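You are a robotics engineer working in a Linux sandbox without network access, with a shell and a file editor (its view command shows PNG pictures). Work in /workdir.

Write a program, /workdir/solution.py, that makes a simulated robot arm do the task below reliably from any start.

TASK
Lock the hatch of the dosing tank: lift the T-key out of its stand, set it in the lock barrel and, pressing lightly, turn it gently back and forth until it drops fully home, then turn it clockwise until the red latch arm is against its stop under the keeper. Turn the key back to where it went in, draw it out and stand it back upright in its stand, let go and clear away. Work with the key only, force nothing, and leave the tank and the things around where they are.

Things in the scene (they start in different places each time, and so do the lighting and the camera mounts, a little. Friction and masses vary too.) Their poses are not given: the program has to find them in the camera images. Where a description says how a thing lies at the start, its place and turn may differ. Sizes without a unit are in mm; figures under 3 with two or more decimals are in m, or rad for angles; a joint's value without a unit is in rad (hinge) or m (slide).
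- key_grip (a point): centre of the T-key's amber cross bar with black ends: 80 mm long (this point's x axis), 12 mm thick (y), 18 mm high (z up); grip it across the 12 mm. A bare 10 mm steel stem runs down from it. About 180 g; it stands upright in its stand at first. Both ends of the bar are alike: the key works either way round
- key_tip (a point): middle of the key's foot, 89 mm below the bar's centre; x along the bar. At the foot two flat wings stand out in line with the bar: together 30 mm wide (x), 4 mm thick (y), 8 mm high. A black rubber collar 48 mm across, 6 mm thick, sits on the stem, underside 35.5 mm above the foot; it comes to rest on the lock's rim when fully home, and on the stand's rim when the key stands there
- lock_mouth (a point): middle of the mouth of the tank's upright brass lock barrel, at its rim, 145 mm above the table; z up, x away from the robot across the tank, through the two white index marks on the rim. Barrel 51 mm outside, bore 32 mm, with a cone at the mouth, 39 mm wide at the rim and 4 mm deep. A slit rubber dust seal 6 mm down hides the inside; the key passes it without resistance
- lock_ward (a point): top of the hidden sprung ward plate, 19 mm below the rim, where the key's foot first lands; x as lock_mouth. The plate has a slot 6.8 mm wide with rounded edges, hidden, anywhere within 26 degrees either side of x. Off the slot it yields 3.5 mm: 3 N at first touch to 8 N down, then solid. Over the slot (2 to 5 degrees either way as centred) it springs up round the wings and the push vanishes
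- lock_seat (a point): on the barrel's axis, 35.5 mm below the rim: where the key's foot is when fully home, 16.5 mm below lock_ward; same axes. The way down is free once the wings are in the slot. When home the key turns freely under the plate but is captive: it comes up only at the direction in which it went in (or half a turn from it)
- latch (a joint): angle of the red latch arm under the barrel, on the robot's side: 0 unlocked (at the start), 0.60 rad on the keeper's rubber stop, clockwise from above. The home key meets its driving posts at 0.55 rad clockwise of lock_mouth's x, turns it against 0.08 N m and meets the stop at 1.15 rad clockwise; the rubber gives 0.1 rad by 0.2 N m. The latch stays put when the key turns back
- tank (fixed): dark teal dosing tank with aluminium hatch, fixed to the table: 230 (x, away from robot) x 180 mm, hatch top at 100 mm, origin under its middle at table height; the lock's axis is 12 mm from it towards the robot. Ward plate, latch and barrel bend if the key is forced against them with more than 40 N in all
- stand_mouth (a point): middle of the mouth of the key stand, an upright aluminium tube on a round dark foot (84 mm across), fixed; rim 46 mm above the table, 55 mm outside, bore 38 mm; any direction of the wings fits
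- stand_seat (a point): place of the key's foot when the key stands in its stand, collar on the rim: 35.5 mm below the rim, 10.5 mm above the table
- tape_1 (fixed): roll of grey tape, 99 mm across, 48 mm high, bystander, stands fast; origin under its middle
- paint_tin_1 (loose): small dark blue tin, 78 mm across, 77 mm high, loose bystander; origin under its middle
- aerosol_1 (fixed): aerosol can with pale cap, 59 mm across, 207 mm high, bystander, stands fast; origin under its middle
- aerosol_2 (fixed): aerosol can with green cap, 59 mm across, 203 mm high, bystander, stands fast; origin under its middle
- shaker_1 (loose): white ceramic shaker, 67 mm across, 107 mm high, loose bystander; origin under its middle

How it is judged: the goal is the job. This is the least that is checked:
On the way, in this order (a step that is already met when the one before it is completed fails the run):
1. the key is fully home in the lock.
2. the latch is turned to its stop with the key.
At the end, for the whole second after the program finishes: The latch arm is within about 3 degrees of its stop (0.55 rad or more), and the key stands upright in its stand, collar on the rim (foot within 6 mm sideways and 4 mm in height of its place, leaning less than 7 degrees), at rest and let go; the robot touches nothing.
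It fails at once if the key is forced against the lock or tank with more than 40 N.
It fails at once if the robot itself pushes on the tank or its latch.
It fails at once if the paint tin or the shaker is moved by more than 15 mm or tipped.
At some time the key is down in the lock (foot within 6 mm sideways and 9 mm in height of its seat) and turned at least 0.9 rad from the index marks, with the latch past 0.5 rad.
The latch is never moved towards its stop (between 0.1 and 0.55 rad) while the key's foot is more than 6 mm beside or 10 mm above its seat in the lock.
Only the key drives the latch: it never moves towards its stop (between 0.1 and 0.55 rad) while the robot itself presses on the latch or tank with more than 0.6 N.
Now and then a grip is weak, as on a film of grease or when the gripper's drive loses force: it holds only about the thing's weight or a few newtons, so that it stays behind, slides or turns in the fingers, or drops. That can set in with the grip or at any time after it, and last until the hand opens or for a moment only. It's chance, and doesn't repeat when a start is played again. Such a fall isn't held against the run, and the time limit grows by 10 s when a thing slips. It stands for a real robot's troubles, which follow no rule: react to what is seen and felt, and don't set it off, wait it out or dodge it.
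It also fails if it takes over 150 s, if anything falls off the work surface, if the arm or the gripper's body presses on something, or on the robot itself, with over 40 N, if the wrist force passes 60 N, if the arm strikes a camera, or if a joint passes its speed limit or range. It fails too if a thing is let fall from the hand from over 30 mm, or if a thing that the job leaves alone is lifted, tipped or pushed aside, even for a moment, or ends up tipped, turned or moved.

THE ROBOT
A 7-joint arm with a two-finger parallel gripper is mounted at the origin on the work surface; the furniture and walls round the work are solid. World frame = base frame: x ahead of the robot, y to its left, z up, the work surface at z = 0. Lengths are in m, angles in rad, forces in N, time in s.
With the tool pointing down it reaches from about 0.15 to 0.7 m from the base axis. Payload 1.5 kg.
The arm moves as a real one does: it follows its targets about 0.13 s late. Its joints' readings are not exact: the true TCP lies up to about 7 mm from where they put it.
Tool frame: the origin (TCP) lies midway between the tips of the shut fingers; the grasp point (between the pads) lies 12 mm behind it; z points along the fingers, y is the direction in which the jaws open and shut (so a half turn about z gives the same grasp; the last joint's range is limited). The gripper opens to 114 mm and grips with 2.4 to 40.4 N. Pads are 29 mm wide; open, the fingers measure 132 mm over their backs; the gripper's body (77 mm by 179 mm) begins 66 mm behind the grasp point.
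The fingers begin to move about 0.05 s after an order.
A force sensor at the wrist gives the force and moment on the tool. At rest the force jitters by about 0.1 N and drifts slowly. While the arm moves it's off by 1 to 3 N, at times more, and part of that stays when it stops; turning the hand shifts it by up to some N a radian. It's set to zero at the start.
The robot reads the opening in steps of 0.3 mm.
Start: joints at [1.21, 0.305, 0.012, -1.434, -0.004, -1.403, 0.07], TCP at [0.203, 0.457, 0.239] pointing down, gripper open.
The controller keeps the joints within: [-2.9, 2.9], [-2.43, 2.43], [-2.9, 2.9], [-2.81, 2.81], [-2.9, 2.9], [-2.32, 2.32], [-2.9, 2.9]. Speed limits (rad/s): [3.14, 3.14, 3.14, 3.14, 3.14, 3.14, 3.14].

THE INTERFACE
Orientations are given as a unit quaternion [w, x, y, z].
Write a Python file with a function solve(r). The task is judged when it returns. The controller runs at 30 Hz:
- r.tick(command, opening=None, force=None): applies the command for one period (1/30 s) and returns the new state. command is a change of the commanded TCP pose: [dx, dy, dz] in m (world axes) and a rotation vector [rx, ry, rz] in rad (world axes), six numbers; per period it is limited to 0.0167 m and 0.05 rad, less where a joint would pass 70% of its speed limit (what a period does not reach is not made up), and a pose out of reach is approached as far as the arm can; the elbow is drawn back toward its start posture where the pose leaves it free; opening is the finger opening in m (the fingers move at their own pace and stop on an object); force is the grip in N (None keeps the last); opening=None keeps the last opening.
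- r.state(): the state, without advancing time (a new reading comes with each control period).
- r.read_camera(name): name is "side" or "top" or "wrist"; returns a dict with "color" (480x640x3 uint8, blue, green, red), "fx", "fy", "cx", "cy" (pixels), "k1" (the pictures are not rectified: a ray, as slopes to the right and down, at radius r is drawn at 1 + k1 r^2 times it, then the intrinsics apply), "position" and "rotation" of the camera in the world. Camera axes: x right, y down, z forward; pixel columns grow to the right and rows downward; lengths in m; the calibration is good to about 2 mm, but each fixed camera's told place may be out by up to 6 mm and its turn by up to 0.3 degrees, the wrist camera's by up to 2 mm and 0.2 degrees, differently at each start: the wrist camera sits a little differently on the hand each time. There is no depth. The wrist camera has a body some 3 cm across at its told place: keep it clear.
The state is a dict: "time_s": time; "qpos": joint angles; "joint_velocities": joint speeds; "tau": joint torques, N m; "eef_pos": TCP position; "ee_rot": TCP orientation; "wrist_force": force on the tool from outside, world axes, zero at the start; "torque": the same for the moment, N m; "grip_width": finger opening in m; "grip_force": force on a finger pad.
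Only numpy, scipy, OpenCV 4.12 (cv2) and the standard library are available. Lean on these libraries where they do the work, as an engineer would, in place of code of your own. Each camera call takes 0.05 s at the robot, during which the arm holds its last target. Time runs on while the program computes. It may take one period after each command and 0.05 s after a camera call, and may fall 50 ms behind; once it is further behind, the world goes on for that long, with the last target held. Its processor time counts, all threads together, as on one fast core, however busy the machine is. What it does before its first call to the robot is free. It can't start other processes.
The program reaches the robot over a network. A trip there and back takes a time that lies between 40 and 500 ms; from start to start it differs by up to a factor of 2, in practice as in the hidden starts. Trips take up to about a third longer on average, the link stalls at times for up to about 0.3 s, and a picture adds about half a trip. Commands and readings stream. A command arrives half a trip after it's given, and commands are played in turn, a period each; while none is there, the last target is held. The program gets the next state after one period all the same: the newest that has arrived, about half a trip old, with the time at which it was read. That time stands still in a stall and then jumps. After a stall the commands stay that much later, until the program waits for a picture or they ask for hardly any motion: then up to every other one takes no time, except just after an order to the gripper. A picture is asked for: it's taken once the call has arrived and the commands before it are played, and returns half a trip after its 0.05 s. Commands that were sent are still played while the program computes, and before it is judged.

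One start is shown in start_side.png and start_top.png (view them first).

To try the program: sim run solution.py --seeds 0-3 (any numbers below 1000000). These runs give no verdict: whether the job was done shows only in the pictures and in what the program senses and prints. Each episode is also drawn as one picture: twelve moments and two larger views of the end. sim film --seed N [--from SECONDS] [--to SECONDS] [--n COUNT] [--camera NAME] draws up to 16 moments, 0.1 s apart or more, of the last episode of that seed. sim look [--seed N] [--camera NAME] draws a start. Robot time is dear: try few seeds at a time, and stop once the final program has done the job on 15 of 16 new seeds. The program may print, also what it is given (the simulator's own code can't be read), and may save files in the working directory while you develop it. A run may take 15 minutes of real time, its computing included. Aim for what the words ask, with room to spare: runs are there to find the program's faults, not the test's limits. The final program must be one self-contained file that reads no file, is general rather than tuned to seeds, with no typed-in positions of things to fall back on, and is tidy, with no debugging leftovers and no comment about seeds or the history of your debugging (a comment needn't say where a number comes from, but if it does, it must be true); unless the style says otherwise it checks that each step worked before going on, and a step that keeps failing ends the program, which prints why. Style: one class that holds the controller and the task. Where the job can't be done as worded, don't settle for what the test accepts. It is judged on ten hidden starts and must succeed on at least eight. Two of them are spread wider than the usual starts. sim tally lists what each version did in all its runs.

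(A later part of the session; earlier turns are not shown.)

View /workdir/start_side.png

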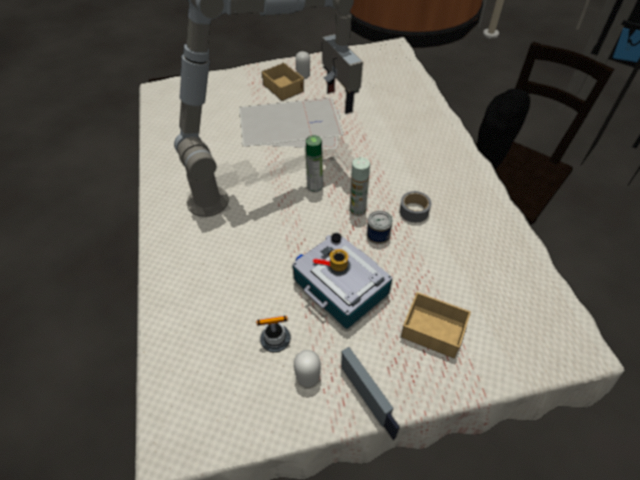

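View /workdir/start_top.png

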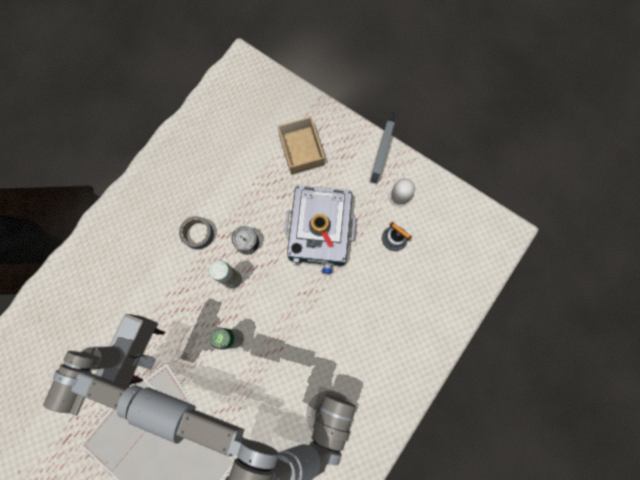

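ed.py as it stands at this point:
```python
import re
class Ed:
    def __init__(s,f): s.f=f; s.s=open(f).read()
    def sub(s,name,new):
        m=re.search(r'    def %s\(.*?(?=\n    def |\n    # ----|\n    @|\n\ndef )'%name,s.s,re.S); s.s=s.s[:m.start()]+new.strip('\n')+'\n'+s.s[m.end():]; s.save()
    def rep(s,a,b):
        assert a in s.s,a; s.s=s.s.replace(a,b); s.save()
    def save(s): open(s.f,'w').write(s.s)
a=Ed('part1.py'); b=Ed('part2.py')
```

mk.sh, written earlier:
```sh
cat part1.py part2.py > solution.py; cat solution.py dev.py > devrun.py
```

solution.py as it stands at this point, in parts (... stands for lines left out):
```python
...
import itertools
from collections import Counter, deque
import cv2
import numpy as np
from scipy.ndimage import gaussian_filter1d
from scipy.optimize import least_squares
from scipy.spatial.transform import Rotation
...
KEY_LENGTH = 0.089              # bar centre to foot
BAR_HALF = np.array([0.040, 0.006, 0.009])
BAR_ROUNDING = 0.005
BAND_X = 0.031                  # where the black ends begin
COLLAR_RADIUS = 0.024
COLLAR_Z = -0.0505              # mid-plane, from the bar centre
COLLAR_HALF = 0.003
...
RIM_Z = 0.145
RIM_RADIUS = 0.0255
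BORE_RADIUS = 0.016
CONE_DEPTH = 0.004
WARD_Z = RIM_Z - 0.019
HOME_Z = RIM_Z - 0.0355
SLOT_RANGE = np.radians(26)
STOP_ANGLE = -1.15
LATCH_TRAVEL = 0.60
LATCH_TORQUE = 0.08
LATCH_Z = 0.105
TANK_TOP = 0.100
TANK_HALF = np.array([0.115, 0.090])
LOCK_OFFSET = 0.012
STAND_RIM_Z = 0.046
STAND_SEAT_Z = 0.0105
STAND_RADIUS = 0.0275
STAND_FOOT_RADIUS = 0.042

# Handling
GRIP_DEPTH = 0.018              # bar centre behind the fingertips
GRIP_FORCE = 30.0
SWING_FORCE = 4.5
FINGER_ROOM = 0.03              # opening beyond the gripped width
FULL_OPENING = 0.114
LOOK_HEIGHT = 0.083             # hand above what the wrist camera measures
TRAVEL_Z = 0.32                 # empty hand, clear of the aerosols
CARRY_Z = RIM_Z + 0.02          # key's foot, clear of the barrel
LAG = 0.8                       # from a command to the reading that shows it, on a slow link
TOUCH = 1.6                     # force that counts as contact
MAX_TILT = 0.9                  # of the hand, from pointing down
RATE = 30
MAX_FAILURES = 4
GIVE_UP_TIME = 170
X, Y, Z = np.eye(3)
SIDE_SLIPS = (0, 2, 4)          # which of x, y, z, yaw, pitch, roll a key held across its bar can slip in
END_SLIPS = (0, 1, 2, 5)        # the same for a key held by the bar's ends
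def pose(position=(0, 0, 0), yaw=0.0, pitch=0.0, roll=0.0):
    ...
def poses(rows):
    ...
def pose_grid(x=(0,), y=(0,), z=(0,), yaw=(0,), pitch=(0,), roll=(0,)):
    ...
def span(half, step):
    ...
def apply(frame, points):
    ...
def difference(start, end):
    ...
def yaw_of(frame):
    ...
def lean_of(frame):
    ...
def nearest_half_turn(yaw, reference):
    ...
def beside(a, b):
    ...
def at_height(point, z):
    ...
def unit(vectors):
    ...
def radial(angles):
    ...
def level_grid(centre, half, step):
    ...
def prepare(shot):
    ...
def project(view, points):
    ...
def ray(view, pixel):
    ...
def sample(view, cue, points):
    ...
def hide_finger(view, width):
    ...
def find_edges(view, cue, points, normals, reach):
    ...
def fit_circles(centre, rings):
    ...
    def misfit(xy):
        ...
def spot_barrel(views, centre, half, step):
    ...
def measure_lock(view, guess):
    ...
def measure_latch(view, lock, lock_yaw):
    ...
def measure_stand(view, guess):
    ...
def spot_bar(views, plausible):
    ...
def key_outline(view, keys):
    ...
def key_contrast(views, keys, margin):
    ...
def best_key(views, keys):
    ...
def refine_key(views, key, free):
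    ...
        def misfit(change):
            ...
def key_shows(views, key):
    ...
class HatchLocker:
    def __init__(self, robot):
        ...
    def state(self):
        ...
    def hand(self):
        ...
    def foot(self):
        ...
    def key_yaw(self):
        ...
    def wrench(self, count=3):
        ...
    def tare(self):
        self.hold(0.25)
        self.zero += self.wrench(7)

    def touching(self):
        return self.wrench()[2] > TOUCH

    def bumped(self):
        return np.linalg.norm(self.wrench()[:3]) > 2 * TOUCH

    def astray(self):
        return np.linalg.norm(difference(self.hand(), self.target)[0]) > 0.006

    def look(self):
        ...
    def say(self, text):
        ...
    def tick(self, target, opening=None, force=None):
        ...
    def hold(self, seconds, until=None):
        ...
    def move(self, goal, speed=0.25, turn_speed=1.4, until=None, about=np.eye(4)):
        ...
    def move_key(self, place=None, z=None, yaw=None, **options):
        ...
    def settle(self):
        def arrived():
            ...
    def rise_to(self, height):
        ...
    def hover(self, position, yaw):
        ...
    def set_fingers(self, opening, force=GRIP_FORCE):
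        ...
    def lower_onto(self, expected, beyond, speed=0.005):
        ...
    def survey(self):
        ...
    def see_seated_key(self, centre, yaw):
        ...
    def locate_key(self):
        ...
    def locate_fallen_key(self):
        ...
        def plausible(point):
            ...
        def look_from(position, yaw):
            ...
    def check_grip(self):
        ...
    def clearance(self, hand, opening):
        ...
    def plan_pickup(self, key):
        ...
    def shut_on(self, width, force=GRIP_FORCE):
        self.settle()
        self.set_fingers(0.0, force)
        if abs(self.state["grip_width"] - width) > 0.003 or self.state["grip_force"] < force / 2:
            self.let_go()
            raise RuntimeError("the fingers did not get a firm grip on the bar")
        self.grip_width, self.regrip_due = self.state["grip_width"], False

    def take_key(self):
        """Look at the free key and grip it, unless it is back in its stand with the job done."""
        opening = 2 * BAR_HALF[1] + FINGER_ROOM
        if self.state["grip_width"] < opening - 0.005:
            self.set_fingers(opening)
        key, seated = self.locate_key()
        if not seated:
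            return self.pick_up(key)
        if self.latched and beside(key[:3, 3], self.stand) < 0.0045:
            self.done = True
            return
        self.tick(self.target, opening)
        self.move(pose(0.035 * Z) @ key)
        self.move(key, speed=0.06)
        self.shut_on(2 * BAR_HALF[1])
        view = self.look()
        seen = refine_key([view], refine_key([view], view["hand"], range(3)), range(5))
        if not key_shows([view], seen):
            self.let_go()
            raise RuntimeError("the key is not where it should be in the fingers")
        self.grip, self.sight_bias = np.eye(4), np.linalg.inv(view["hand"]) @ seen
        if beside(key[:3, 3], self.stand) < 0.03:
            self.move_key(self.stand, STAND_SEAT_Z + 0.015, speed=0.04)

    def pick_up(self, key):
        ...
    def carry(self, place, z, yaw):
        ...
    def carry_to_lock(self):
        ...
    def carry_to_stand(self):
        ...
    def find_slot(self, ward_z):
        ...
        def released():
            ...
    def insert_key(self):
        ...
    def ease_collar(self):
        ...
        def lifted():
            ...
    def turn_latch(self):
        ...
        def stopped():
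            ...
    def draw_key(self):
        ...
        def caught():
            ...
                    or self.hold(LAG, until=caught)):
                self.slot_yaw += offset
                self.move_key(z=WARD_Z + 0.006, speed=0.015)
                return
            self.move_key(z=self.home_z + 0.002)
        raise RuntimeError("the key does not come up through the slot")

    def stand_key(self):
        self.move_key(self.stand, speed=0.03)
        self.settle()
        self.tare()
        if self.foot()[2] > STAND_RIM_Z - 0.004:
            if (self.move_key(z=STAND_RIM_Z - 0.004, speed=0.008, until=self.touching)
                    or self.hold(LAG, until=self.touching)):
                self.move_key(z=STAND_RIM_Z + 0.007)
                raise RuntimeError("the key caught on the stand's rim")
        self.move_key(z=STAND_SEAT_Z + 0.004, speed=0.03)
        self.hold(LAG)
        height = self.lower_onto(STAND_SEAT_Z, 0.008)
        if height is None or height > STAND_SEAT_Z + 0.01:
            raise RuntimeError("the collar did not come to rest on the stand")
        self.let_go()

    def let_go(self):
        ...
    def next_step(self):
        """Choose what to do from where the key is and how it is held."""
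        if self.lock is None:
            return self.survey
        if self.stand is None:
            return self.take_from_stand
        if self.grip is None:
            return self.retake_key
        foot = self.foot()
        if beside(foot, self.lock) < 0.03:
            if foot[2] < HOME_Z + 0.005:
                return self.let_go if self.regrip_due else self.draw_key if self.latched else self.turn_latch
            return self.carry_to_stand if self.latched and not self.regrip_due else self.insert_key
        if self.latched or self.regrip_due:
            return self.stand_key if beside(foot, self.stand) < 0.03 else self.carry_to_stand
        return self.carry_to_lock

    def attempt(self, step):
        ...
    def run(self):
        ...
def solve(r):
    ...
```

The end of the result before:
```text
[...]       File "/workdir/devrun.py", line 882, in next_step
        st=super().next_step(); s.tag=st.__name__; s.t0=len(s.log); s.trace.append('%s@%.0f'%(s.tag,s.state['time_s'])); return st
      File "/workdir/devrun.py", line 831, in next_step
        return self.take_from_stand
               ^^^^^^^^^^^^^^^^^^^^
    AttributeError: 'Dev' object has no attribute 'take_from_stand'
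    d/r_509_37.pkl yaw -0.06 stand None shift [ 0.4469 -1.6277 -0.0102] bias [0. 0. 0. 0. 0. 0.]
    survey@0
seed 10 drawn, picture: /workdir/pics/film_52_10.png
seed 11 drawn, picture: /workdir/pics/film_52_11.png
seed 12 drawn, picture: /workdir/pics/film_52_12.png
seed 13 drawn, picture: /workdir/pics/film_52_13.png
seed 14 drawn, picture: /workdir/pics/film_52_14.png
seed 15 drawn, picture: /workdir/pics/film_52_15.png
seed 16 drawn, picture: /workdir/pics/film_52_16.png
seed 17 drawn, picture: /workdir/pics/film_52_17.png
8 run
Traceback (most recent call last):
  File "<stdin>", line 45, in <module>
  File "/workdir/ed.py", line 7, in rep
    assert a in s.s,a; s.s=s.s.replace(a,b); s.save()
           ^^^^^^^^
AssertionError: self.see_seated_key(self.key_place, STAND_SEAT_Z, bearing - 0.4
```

```bash
cd /workdir; python3 - <<'E'
from ed import *
a.rep("FULL_OPENING =","BAR_OPENING = 2 * BAR_HALF[1] + FINGER_ROOM\nFULL_OPENING =")
a.rep("STOP_ANGLE =","SWEEP = np.array([-1, 1]) * (SLOT_RANGE + 0.06)\nPOSTS_ANGLE = -0.55\nSTOP_ANGLE =")
i=b.s.index("    def take_key(")
j=b.s.index("    def stand_key(")
b.s=b.s[:i]+'''    def grip_seated(self, key):
        """Grip the upright key across its bar; in the stand, also lift it a little to try the grip."""
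        self.tick(self.target, BAR_OPENING)
        self.move(pose(0.035 * Z) @ key)
        self.move(key, speed=0.06)
        self.shut_on(2 * BAR_HALF[1])
        view = self.look()
        seen = refine_key([view], refine_key([view], view["hand"], range(3)), range(5))
        if not key_shows([view], seen):
            self.let_go()
            raise RuntimeError("the key is not where it should be in the fingers")
        self.grip, self.sight_bias = np.eye(4), np.linalg.inv(view["hand"]) @ seen
        if beside(key[:3, 3], self.stand) < 0.03:
            self.move_key(self.stand, STAND_SEAT_Z + 0.015, speed=0.04)
        elif self.slot_yaw is None:
            self.slot_yaw = yaw_of(key)

    def take_from_stand(self):
        """Measure the key and its stand from close by, and grip the key."""
        bearing = np.arctan2(self.key_place[1], self.key_place[0])
        key, view = self.see_seated_key(at_height(self.key_place, STAND_SEAT_Z + KEY_LENGTH),
                                        bearing - 0.4 * self.failures["take_from_stand"])
        if key is None:
            raise RuntimeError("no upright key where the fixed cameras saw it")
        self.key_place, self.stand_yaw = key[:3, 3], nearest_half_turn(yaw_of(key), bearing / 2)
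        self.stand = measure_stand(view, self.key_place)
        if self.stand is None:
            raise RuntimeError("the stand's foot is not to be seen")
        self.grip_seated(pose(self.key_place, self.stand_yaw))

    def retake_key(self):
        """Look at the free key and grip it, unless it is back in its stand with the job done."""
        if self.state["grip_width"] < BAR_OPENING - 0.005:
            self.set_fingers(BAR_OPENING)
        key, seated = self.locate_key()
        if not seated:
            self.pick_up(key)
        elif self.latched and beside(key[:3, 3], self.stand) < 0.0045:
            self.done = True
        else:
            self.grip_seated(key)

    def pick_up(self, key):
        """Grip a key that leans or lies and lift it clear.

        A lying key is lifted slowly and lightly by the bar's ends, so that its weight swings it foot down.
        """
        hand, key, width = self.plan_pickup(key)
        by_ends = width > BAR_HALF[0]
        self.tick(self.target, width + 0.02)
        approach = hand @ pose(0.025 * Z)
        self.move(pose(max(self.target[2, 3] - approach[2, 3], 0) * Z) @ approach, turn_speed=1.1)
        self.move(approach, speed=0.15)
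        self.settle()
        self.tare()
        if self.move(hand, speed=0.01, until=self.bumped) or self.hold(LAG, until=self.bumped):
            self.rise_to(self.hand()[2, 3] + 0.002)
        self.shut_on(width, SWING_FORCE if by_ends else GRIP_FORCE)
        self.grip = np.linalg.inv(hand @ pose(self.sight_bias[2, 3] * Z)) @ key
        foot = self.foot()
        if not by_ends and beside(foot, self.lock) < BORE_RADIUS:
            self.move_key(self.lock, foot[2] + 0.006, speed=0.02, turn_speed=0.4)
            return
        self.regrip_due = True
        lifted = pose(self.target[:3, 3] + (KEY_LENGTH + 0.02) * Z, yaw_of(self.target))
        self.move(lifted, speed=0.07, turn_speed=0.5)
        self.hold(0.5)
        self.tick(self.target, 0.0, GRIP_FORCE)

    def carry(self, place, z, yaw):
        self.move_key(z=CARRY_Z, speed=0.15)
        self.move_key(place, yaw=yaw)
        self.move_key(z=z, speed=0.2)

    def carry_to_lock(self):
        self.carry(self.entry, RIM_Z + 0.005, self.lock_yaw + SLOT_RANGE)

    def carry_to_stand(self):
        self.carry(self.stand, STAND_RIM_Z + 0.008, self.stand_yaw + yaw_of(self.grip))

    def feel_for_slot(self, limits):
        """Bearing lightly on the ward plate, turn to each limit in turn until its push vanishes."""
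        self.hold(LAG)
        push = self.wrench(6)[2]

        def released():
            return self.wrench()[2] * np.sign(push) < max(0.4 * abs(push), 1.0)

        for limit in limits:
            direction = np.sign(limit - self.key_yaw())
            if self.move_key(yaw=limit, turn_speed=0.13, until=released) or self.hold(LAG, until=released):
                self.slot_yaw = self.key_yaw() + direction * 0.04
                self.move_key(yaw=self.slot_yaw, turn_speed=0.3)
                return
        # A key that is off centre across its wings cannot pass: try to either side next.
        side = (-1) ** (self.failures["insert_key"] + self.failures["draw_key"])
        self.entry = self.lock + side * 0.0015 * radial(self.lock_yaw + np.pi / 2)
        raise RuntimeError("the slot was not found")

    def insert_key(self):
        """Set the key on the ward plate, find the slot and go down until the collar is on the rim."""
        if self.foot()[2] < WARD_Z + 0.004:
            self.move_key(z=WARD_Z + 0.004, speed=0.005, until=self.caught)
        first_try = self.lock_yaw + SLOT_RANGE if self.slot_yaw is None else self.slot_yaw
        self.move_key(self.entry, yaw=first_try, speed=0.02, turn_speed=0.7)
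        self.settle()
        self.tare()
        height = self.lower_onto(WARD_Z, 0.004)
        if height is not None:
            if height > WARD_Z + 0.007:
                self.entry[:2] += 0.0015 * unit(self.wrench()[:2])
                self.move_key(z=height + 0.004, speed=0.02)
                raise RuntimeError("the key caught on the lock's mouth")
            self.move_key(z=height - 0.0015)
            self.feel_for_slot(self.lock_yaw + SWEEP)
        height = self.lower_onto(HOME_Z, 0.005, speed=0.006)
        if height is None or height > HOME_Z + 0.005:
            raise RuntimeError("the collar did not come to rest on the rim")
        self.slot_yaw, self.home_z = self.key_yaw(), height
        self.say(f"key home, slot at {np.degrees(self.slot_yaw - self.lock_yaw):.0f} degrees")

    def ease_collar(self):
        """Hold the home key's collar just off the rim, so that it turns without rubbing."""
        def lifted():
            return self.foot()[2] > self.home_z + 0.001

        if not lifted():
            self.move_key(self.lock, self.home_z + 0.0035, speed=0.02)
            self.hold(2.5, until=lifted)
        self.move_key(self.lock, self.home_z + 0.002)

    def turn_latch(self):
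        """Turn clockwise until the stop is felt, and look at the latch."""
        self.ease_collar()
        self.tare()
        posts, stop = self.lock_yaw + POSTS_ANGLE, self.lock_yaw + STOP_ANGLE
        for yaw, speed in ((min(posts + 0.08, self.key_yaw()), 0.6), (stop + 0.05, 0.35)):
            if self.move_key(yaw=yaw, turn_speed=speed, until=lambda: self.wrench()[5] > 3 * LATCH_TORQUE):
                self.move_key(yaw=self.key_yaw() + 0.1)
                raise RuntimeError("the key met resistance before the stop")
        limit = max(self.wrench(9)[5], LATCH_TORQUE) + 0.045

        def stopped():
            return self.wrench(4)[5] > limit and self.key_yaw() < stop + 0.025

        felt = (self.move_key(yaw=stop + 0.01, turn_speed=0.05, until=stopped)
                or self.move_key(yaw=stop - 0.08, turn_speed=0.011, until=stopped))
        reached = self.key_yaw()
        self.move_key(yaw=reached + 0.05)
        angle = measure_latch(self.look(), self.lock, self.lock_yaw)
        self.latched = felt if angle is None else angle > LATCH_TRAVEL - (0.04 if felt else 0.01)
        if not self.latched:
            self.regrip_due = True
            raise RuntimeError("the latch did not reach its stop")
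        seen = "hidden" if angle is None else f"seen at {angle:.2f} rad"
        self.say(f"latch on its stop: {seen}, key turned {self.lock_yaw - reached:.2f} rad")

    def draw_key(self):
        """Turn back to where the key went in and lift its wings through the ward plate."""
        self.ease_collar()
        self.move_key(self.entry, yaw=self.slot_yaw, turn_speed=0.9)
        self.settle()
        self.tare()
        for _ in range(3):
            if not (self.move_key(z=self.home_z + 0.0075, speed=0.003, until=self.caught)
                    or self.hold(LAG, until=self.caught)):
                self.move_key(z=WARD_Z + 0.006, speed=0.02)
                return
            self.move_key(z=self.foot()[2] + 0.0005)
            self.feel_for_slot([self.slot_yaw + 0.12, *(self.lock_yaw + SWEEP)])
        raise RuntimeError("the key does not come up through the slot")

'''+b.s[j:]; b.save()
b.rep("    def bumped(self):","    def caught(self):\n        return self.wrench()[2] < -2 * TOUCH\n\n    def bumped(self):")
b.rep("        self.move_key(z=STAND_SEAT_Z + 0.004, speed=0.03)\n        self.hold(LAG)\n","        self.move_key(z=STAND_SEAT_Z + 0.004, speed=0.04)\n        self.settle()\n")
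b.rep("""        elif self.slot_yaw is None:
            self.slot_yaw = yaw_of(key)
""","""        else:
            self.home_z = self.foot()[2]
            if self.slot_yaw is None:
                self.slot_yaw = yaw_of(key)
""")
b.rep("if foot[2] < HOME_Z + 0.005:","if foot[2] < HOME_Z + 0.008:")
E
cat > chk.py <<'E'
import re,builtins,ast,solution as S
s=open('solution.py').read()
used=set(re.findall(r'self\.(\w+)',s)); t=ast.parse(s)
st={n.attr for n in ast.walk(t) if isinstance(n,ast.Attribute) and isinstance(n.ctx,ast.Store)}
bad=used-st-set(dir(S.HatchLocker))
names=[n for n in ast.walk(t) if isinstance(n,ast.Name)]
d={n.id for n in names if isinstance(n.ctx,ast.Store)}|{n.arg for n in ast.walk(t) if isinstance(n,ast.arg)}|{n.name for n in ast.walk(t) if isinstance(n,(ast.FunctionDef,ast.ExceptHandler))}|set(dir(S))|set(dir(builtins))
ld={n.id for n in names if isinstance(n.ctx,ast.Load)}
bad|=ld-d; print('unused',[n for n in dir(S) if n not in ld and n[0]!='_'],'long',[i+1 for i,l in enumerate(s.split('\n')) if len(l)>120]); assert not bad,bad
E
sh mk.sh && python3 chk.py && sed -n '/^class/,/def grip_seated/p' solution.py && sim run devrun.py --seeds 10-11
```

```text
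unused ['solve'] long []
class HatchLocker:
    def __init__(self, robot):
        self.robot = robot
        self.readings = deque([robot.state()], maxlen=10)
        self.target = self.hand()           # commanded pose of the hand
        self.zero = np.zeros(6)             # wrench with nothing touched
        self.camera_mount = None            # the wrist camera's told pose in the hand
        self.camera_shift = np.zeros(3)     # correction of the wrist camera's place, hand axes
        self.sight_bias = np.eye(4)         # how the wrist camera sees a key gripped as intended
        self.lock = self.lock_yaw = self.stand = self.stand_yaw = None
        self.key_place = None               # where the key was last known to be
        self.view = None                    # the wrist view, while the arm has not moved since
        self.grip = None                    # the key's pose in the hand; None with an empty hand
        self.grip_width = 0.0
        self.regrip_due = False             # the present grip is not to be trusted
        self.entry = None                   # where the foot is set into the lock
        self.slot_yaw = None
        self.home_z = HOME_Z                # the foot's height at home, as felt
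        self.latched = False
        self.done = False
        self.failures = Counter()

    # ---- sensing

    @property
    def state(self):
        return self.readings[-1]

    def hand(self):
        tool = pose(self.state["eef_pos"])
        tool[:3, :3] = Rotation.from_quat(self.state["ee_rot"], scalar_first=True).as_matrix()
        return tool @ pose(-GRIP_DEPTH * Z, roll=np.pi)

    def foot(self):
        return apply(self.hand() @ self.grip, -KEY_LENGTH * Z)[0]

    def key_yaw(self):
        return yaw_of(self.hand() @ self.grip)

    def wrench(self, count=3):
        recent = list(self.readings)[-count:]
        return np.mean([np.r_[s["wrist_force"], s["torque"]] for s in recent], axis=0) - self.zero

    def tare(self):
        self.hold(0.25)
        self.zero += self.wrench(7)

    def touching(self):
        return self.wrench()[2] > TOUCH

    def caught(self):
        return self.wrench()[2] < -2 * TOUCH

    def bumped(self):
        return np.linalg.norm(self.wrench()[:3]) > 2 * TOUCH

    def astray(self):
        return np.linalg.norm(difference(self.hand(), self.target)[0]) > 0.006

    def look(self):
        """A wrist view, with the hand's pose at the moment it was taken."""
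        self.hold(0.4)
        view = prepare(self.robot.read_camera("wrist"))
        self.readings.append(self.robot.state())
        if self.camera_mount is None:
            self.camera_mount = np.linalg.inv(self.hand()) @ view["pose"]
        view["hand"] = view["pose"] @ np.linalg.inv(self.camera_mount)
        view["pose"][:3, 3] += view["hand"][:3, :3] @ self.camera_shift
        hide_finger(view, self.state["grip_width"])
        # A pose out of reach leaves the arm's own target short of the one kept here.
        if self.astray() and not self.hold(1.5, until=lambda: not self.astray()):
            self.target = self.hand()
        self.view = view
        return view

    def say(self, text):
        print(f"{self.state['time_s']:5.1f} s  {text}")

    # ---- motion

    def tick(self, target, opening=None, force=None):
        """Command one period and watch the grip; raises if the key leaves or twists in the fingers."""
        tips = pose(-GRIP_DEPTH * Z)
        command = np.concatenate(difference(self.target @ tips, target @ tips))
        self.readings.append(self.robot.tick(command, opening=opening, force=force))
        self.target, self.view = target, None
        if self.grip is None:
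            return
        self.key_place = self.hand()[:3, 3]
        if self.state["grip_width"] < 0.5 * self.grip_width:
            self.grip = None
            raise RuntimeError("the key has slipped out of the fingers")
        if self.state["grip_width"] > self.grip_width + 0.0012 and not self.regrip_due:
            self.regrip_due = True
            raise RuntimeError("the key is twisting the fingers apart")

    def hold(self, seconds, until=None):
        for _ in range(round(seconds * RATE)):
            self.tick(self.target)
            if until and until():
                return True
        return False

    def move(self, goal, speed=0.25, turn_speed=1.4, until=None, about=np.eye(4)):
        """Move the hand so that the frame `about` goes straight; True if `until` cut the move short.

        Free moves ease in and out. Guarded moves run at even speed and pause while the link stalls.
        """
        start, end = (np.r_[f[:3, 3], Rotation.from_matrix(f[:3, :3]).as_euler("ZYX")]
                      for f in (self.target @ about, goal @ about))
        change = end - start
        # Turn the way that keeps the hand's yaw within half a turn, and so the last joint in its range.
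        change[3] += 2 * np.pi * round((yaw_of(goal) - yaw_of(self.target) - change[3]) / (2 * np.pi))
        seconds = max(np.linalg.norm(change[:3]) / speed, np.linalg.norm(change[3:]) / turn_speed)
        if until:
            shares = np.linspace(0, 1, int(seconds * RATE) + 2)[1:]
        else:
            shares = np.linspace(0, 1, int((1.5 * seconds + 0.15) * RATE) + 2)[1:]
            shares = shares ** 2 * (3 - 2 * shares)
        for target in poses(start + np.outer(shares, change)) @ np.linalg.inv(about):
            self.tick(target)
            if until:
                while self.state["time_s"] == self.readings[-4]["time_s"]:
                    self.tick(target)
                if until():
                    return True
        return False

    def move_key(self, place=None, z=None, yaw=None, **options):
        """Move the held key, upright, by its foot; what is not given stays as commanded."""
        foot = self.grip @ pose(-KEY_LENGTH * Z)
        now = self.target @ foot
        position = at_height(now[:3, 3] if place is None else place, now[2, 3] if z is None else z)
        goal = pose(position, yaw_of(now) if yaw is None else yaw)
        if lean_of(goal @ np.linalg.inv(foot)) > MAX_TILT:
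            raise RuntimeError("the key sits too askew in the fingers to be held upright")
        return self.move(goal @ np.linalg.inv(foot), about=foot, **options)

    def settle(self):
        def arrived():
            shift, turn = difference(self.hand(), self.target)
            drift = self.state["eef_pos"] - self.readings[-5]["eef_pos"]
            return np.linalg.norm(shift) < 0.0008 and np.linalg.norm(turn) < 0.01 and np.linalg.norm(drift) < 0.0003

        self.hold(LAG + 0.8, until=arrived)

    def rise_to(self, height):
        self.move(pose(max(height - self.target[2, 3], 0) * Z) @ self.target)

    def hover(self, position, yaw):
        """Take the empty hand up, across and down to a place."""
        here = self.target[:3, 3]
        if beside(here, position) > 0.04:
            height = max(here[2], position[2], HOME_Z + KEY_LENGTH + 0.06)
            self.rise_to(height)
            self.move(pose(at_height(position, height), yaw), speed=0.35)
        else:
            self.rise_to(position[2])
        self.move(pose(position, yaw))

    def set_fingers(self, opening, force=GRIP_FORCE):
        self.tick(self.target, opening, force)
        self.hold(LAG)
        self.hold(1.5, until=lambda: self.state["time_s"] > self.readings[-5]["time_s"]
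                  and abs(self.state["grip_width"] - self.readings[-5]["grip_width"]) < 0.0004)

    def lower_onto(self, expected, beyond, speed=0.005):
        """Lower the key until it touches, slowest where that is expected; the foot's height, or None."""
        touched = (self.move_key(z=expected + 0.002, speed=speed, until=self.touching)
                   or self.move_key(z=expected - beyond, speed=0.002, until=self.touching)
                   or self.hold(LAG, until=self.touching))
        if not touched:
            return None
        height = self.foot()[2]
        self.move_key(z=height)
        return height

    # ---- finding things

    def survey(self):
        """Find lock and key with the fixed cameras, then measure the lock with the wrist camera."""
        views = [prepare(self.robot.read_camera(name)) for name in ("top", "side")]
        self.look()     # with the arm at rest, this gives the camera's mount
        lock = spot_barrel(views, RIM_Z * Z, 0.8, 0.003)
        self.key_place = spot_bar(views, lambda p: beside(p, lock) > TANK_HALF[1] and 0.04 < p[2] < 0.16)
        self.rise_to(TRAVEL_Z)
        # The camera's mounting error cancels between two views half a turn apart.
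        mouths, yaws = [], []
        for yaw in (np.pi / 2, -np.pi / 2):
            self.hover(lock + LOOK_HEIGHT * Z, yaw)
            mouth, marks = measure_lock(self.look(), lock)
            mouths.append(mouth)
            yaws.append(marks)
        if beside(*mouths) > 0.016 or np.ptp(yaws) > 0.08:
            raise RuntimeError("the two views of the lock disagree")
        self.lock, self.lock_yaw = np.mean(mouths, axis=0), np.mean(yaws)
        self.entry = self.lock.copy()
        self.camera_shift = self.hand()[:3, :3].T @ (self.lock - mouths[1])
        # The arm starts a few millimetres off its target and has reached it by now.
        self.target = self.hand()

    def see_seated_key(self, centre, yaw):
        """The key's pose if it stands upright about there, else None; and the view that shows it."""
        self.hover(centre + LOOK_HEIGHT * Z, yaw)
        view = self.look()
        key = pose(centre, yaw)
        for half, step, turns in ((0.027, 0.003, span(np.pi / 2, 0.1)), (0.003, 0.001, span(0.1, 0.025))):
            key = best_key([view], key @ pose_grid(x=span(half, step), y=span(half, step), yaw=turns))
        key = refine_key([view], key, (0, 1, 3, 4, 5))
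        upright = key_shows([view], key) and lean_of(key) < 0.09
        return (pose(at_height(key[:3, 3], centre[2]), yaw_of(key)) if upright else None), view

    def locate_key(self):
        """The free key's pose, and whether it is seated in the stand or the lock."""
        seats = [(at_height(self.stand, STAND_SEAT_Z + KEY_LENGTH), self.stand_yaw),
                 (at_height(self.lock, HOME_Z + KEY_LENGTH), self.lock_yaw + (SLOT_RANGE + STOP_ANGLE) / 2)]
        for seat, yaw in seats:
            if beside(self.key_place, seat) < 0.03:
                key, _ = self.see_seated_key(seat, yaw)
                if key is not None:
                    return key, True
        key = self.locate_fallen_key()
        for seat, yaw in seats:
            if lean_of(key) < 0.09 and beside(key[:3, 3], seat) < 0.012 and abs(key[2, 3] - seat[2]) < 0.01:
                return pose(at_height(key[:3, 3], seat[2]), nearest_half_turn(yaw_of(key), yaw)), True
        return key, False

    def locate_fallen_key(self):
        """The key's pose however it lies: spotted from high up, then measured in two close views."""
        def plausible(point):
            return -0.02 < point[2] < 0.24 and (beside(point, self.lock) > 0.03 or point[2] > RIM_Z + 0.015)

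        def look_from(position, yaw):
            self.hover(position, yaw)
            return self.look()

        self.rise_to(TRAVEL_Z)
        self.tick(self.target, FULL_OPENING)
        yaw = np.arctan2(self.key_place[1], self.key_place[0]) + 0.4 * (self.failures["retake_key"] % 3)
        above, step = at_height(self.key_place, TRAVEL_Z) - 0.05 * radial(yaw), 0.06 * radial(yaw + np.pi / 2)
        bar = spot_bar([look_from(above + side * step, yaw) for side in (-1, 1)], plausible)
        above = at_height(bar, max(bar[2] + LOOK_HEIGHT, RIM_Z + 0.045))
        views = [look_from(above, yaw + turn) for turn in (0.8, -0.8)]
        self.key_place = spot_bar(views, lambda point: np.linalg.norm(point - bar) < 0.04)
        bars = pose(self.key_place) @ pose_grid(yaw=span(np.pi / 2, 0.05), pitch=span(1.2, 0.06))
        key = bars[(key_contrast(views, bars, 0.003) @ [2, 1, 0]).argmax()]
        for _ in range(2):
            key = refine_key(views, best_key(views, key @ pose_grid(roll=span(np.pi, 0.04))), range(6))
        if not key_shows(views, key):
            raise RuntimeError("cannot make out how the key lies")
        return key

    def check_grip(self):
        """Measure the key's pose in the fingers and take up any slip."""
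        views = [self.view or self.look()]
        hand = views[0]["hand"] @ self.sight_bias
        if self.grip_width > BAR_HALF[0]:
            free, slips = END_SLIPS, pose_grid(x=span(0.012, 0.003), z=span(0.009, 0.003), pitch=span(2.4, 0.05))
        else:
            free, slips = SIDE_SLIPS, pose_grid(x=span(0.018, 0.003), z=span(0.027, 0.003), pitch=span(0.6, 0.05))
        expected, pivot = hand @ self.grip, pose(self.grip[:3, 3])
        likeliest = best_key(views, hand @ pivot @ slips @ np.linalg.inv(pivot) @ self.grip)
        key = best_key(views, np.array([refine_key(views, guess, free) for guess in (expected, likeliest)]))
        shift, turn = map(np.linalg.norm, difference(expected, key))
        if not key_shows(views, key):
            self.say("the key does not show clearly in the fingers")
            self.regrip_due = True
        elif shift > 0.002 or turn > 0.03:
            self.say(f"the key has moved in the fingers by {shift * 1000:.1f} mm and {np.degrees(turn):.1f} degrees")
            self.grip, self.regrip_due = np.linalg.inv(hand) @ key, True

    def clearance(self, hand, opening):
        """How far the open hand and its camera would be above table, tank, barrel and stand."""
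        pads = itertools.product(span(0.0145, 0.0145), (opening / 2, opening / 2 + 0.012), [-GRIP_DEPTH])
        body = itertools.product(span(0.042, 0.021), np.linspace(0, 0.095, 6), [0.078 - GRIP_DEPTH])
        half = np.array([*pads, *body])
        points = apply(hand, np.vstack([half, half * [1, -1, 1], self.camera_mount[:3, 3] + 0.03 * (X - Z)]))
        on_tank = apply(np.linalg.inv(pose(self.lock, self.lock_yaw)), points)[:, :2]
        from_stand = np.linalg.norm((points - self.stand)[:, :2], axis=1)
        floor = np.select([np.linalg.norm(on_tank, axis=1) < RIM_RADIUS + 0.005,
                           np.all(np.abs(on_tank - [LOCK_OFFSET, 0]) < TANK_HALF + 0.004, axis=1),
                           from_stand < STAND_RADIUS + 0.003],
                          [RIM_Z, TANK_TOP + 0.002, STAND_RIM_Z])
        return np.min(points[:, 2] - floor) - self.sight_bias[2, 3]

    def plan_pickup(self, key):
        """Hand pose, key pose (it has two) and gripped width for a key that leans or lies."""
        by_ends = lean_of(key) > MAX_TILT
        width = 2 * BAR_HALF[0 if by_ends else 1]
        bearing = np.arctan2(key[1, 3], key[0, 3])
        turns = pose_grid(yaw=[np.pi / 2], pitch=span(2.6, 0.04)) if by_ends else pose_grid(pitch=span(0.6, 0.04))
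        plans = []
        for twin in key @ pose_grid(yaw=(0, np.pi)):
            for hand in twin @ turns:
                twist = abs(yaw_of(hand) - bearing)
                if lean_of(hand) > MAX_TILT or twist > 2.0:
                    continue
                for shallower in np.arange(0.004, 0.0155, 0.001):
                    trial = hand @ pose(shallower * Z)
                    if self.clearance(trial, width + 0.02) > 0.001:
                        plans.append((100 * shallower + lean_of(hand) + 0.1 * twist, trial, twin))
                        break
        if not plans:
            raise RuntimeError("there is no room to grip the key where it lies")
        return *min(plans, key=lambda plan: plan[0])[1:], width

    # ---- steps of the job

    def shut_on(self, width, force=GRIP_FORCE):
        self.settle()
        self.set_fingers(0.0, force)
        if abs(self.state["grip_width"] - width) > 0.003 or self.state["grip_force"] < force / 2:
            self.let_go()
            raise RuntimeError("the fingers did not get a firm grip on the bar")
        self.grip_width, self.regrip_due = self.state["grip_width"], False

    def grip_seated(self, key):
seed 10: ran (84.08 s, 1.21 s of it while the program computed)
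  peaks (forces smoothed over 0.04 s; joint_speed as a share of its limit): {'wrist_N': 6.35, 'joint_speed': 0.58}
  printed:
     43.7 s  key home, slot at 8 degrees
     55.4 s  latch on its stop: seen at 0.60 rad, key turned 1.17 rad
     81.2 s  DEV key [ 409.9 -206.1   99.5   59.8    0.     0. ] off stand 0.6
     82.4 s  the hatch is locked and the key is back in its stand
    d/r_495_-7.pkl yaw -0.15 stand [ 0.4105 -0.2059  0.    ] shift [ 1.9379 -2.7977 -0.0274] bias [-0.8  0.2 -0.9  0.5 -0.2 -0. ]
    survey@0 take_from_stand@12 carry_to_lock@24 insert_key@28 turn_latch@45 draw_key@55 carry_to_stand@65 stand_key@69 retake_key@79
seed 11: ran (84.24 s, 0.97 s of it while the program computed)
  peaks (forces smoothed over 0.04 s; joint_speed as a share of its limit): {'wrist_N': 6.26, 'joint_speed': 0.49}
  printed:
     45.9 s  key home, slot at -2 degrees
     57.4 s  latch on its stop: seen at 0.60 rad, key turned 1.17 rad
     81.3 s  DEV key [ 435.7 -302.2   99.5   56.5    0.     0. ] off stand 0.5
     82.5 s  the hatch is locked and the key is back in its stand
    d/r_571_-50.pkl yaw -0.20 stand [ 0.4361 -0.3019  0.    ] shift [ 2.6126 -0.5089 -0.0274] bias [-0.4  0.4  0.7  0.1  0.  -0. ]
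    survey@0 take_from_stand@13 carry_to_lock@25 insert_key@30 turn_latch@47 draw_key@57 carry_to_stand@67 stand_key@71 retake_key@79
seed 10 drawn, picture: /workdir/pics/film_54_10.png
seed 11 drawn, picture: /workdir/pics/film_54_11.png
2 run
```

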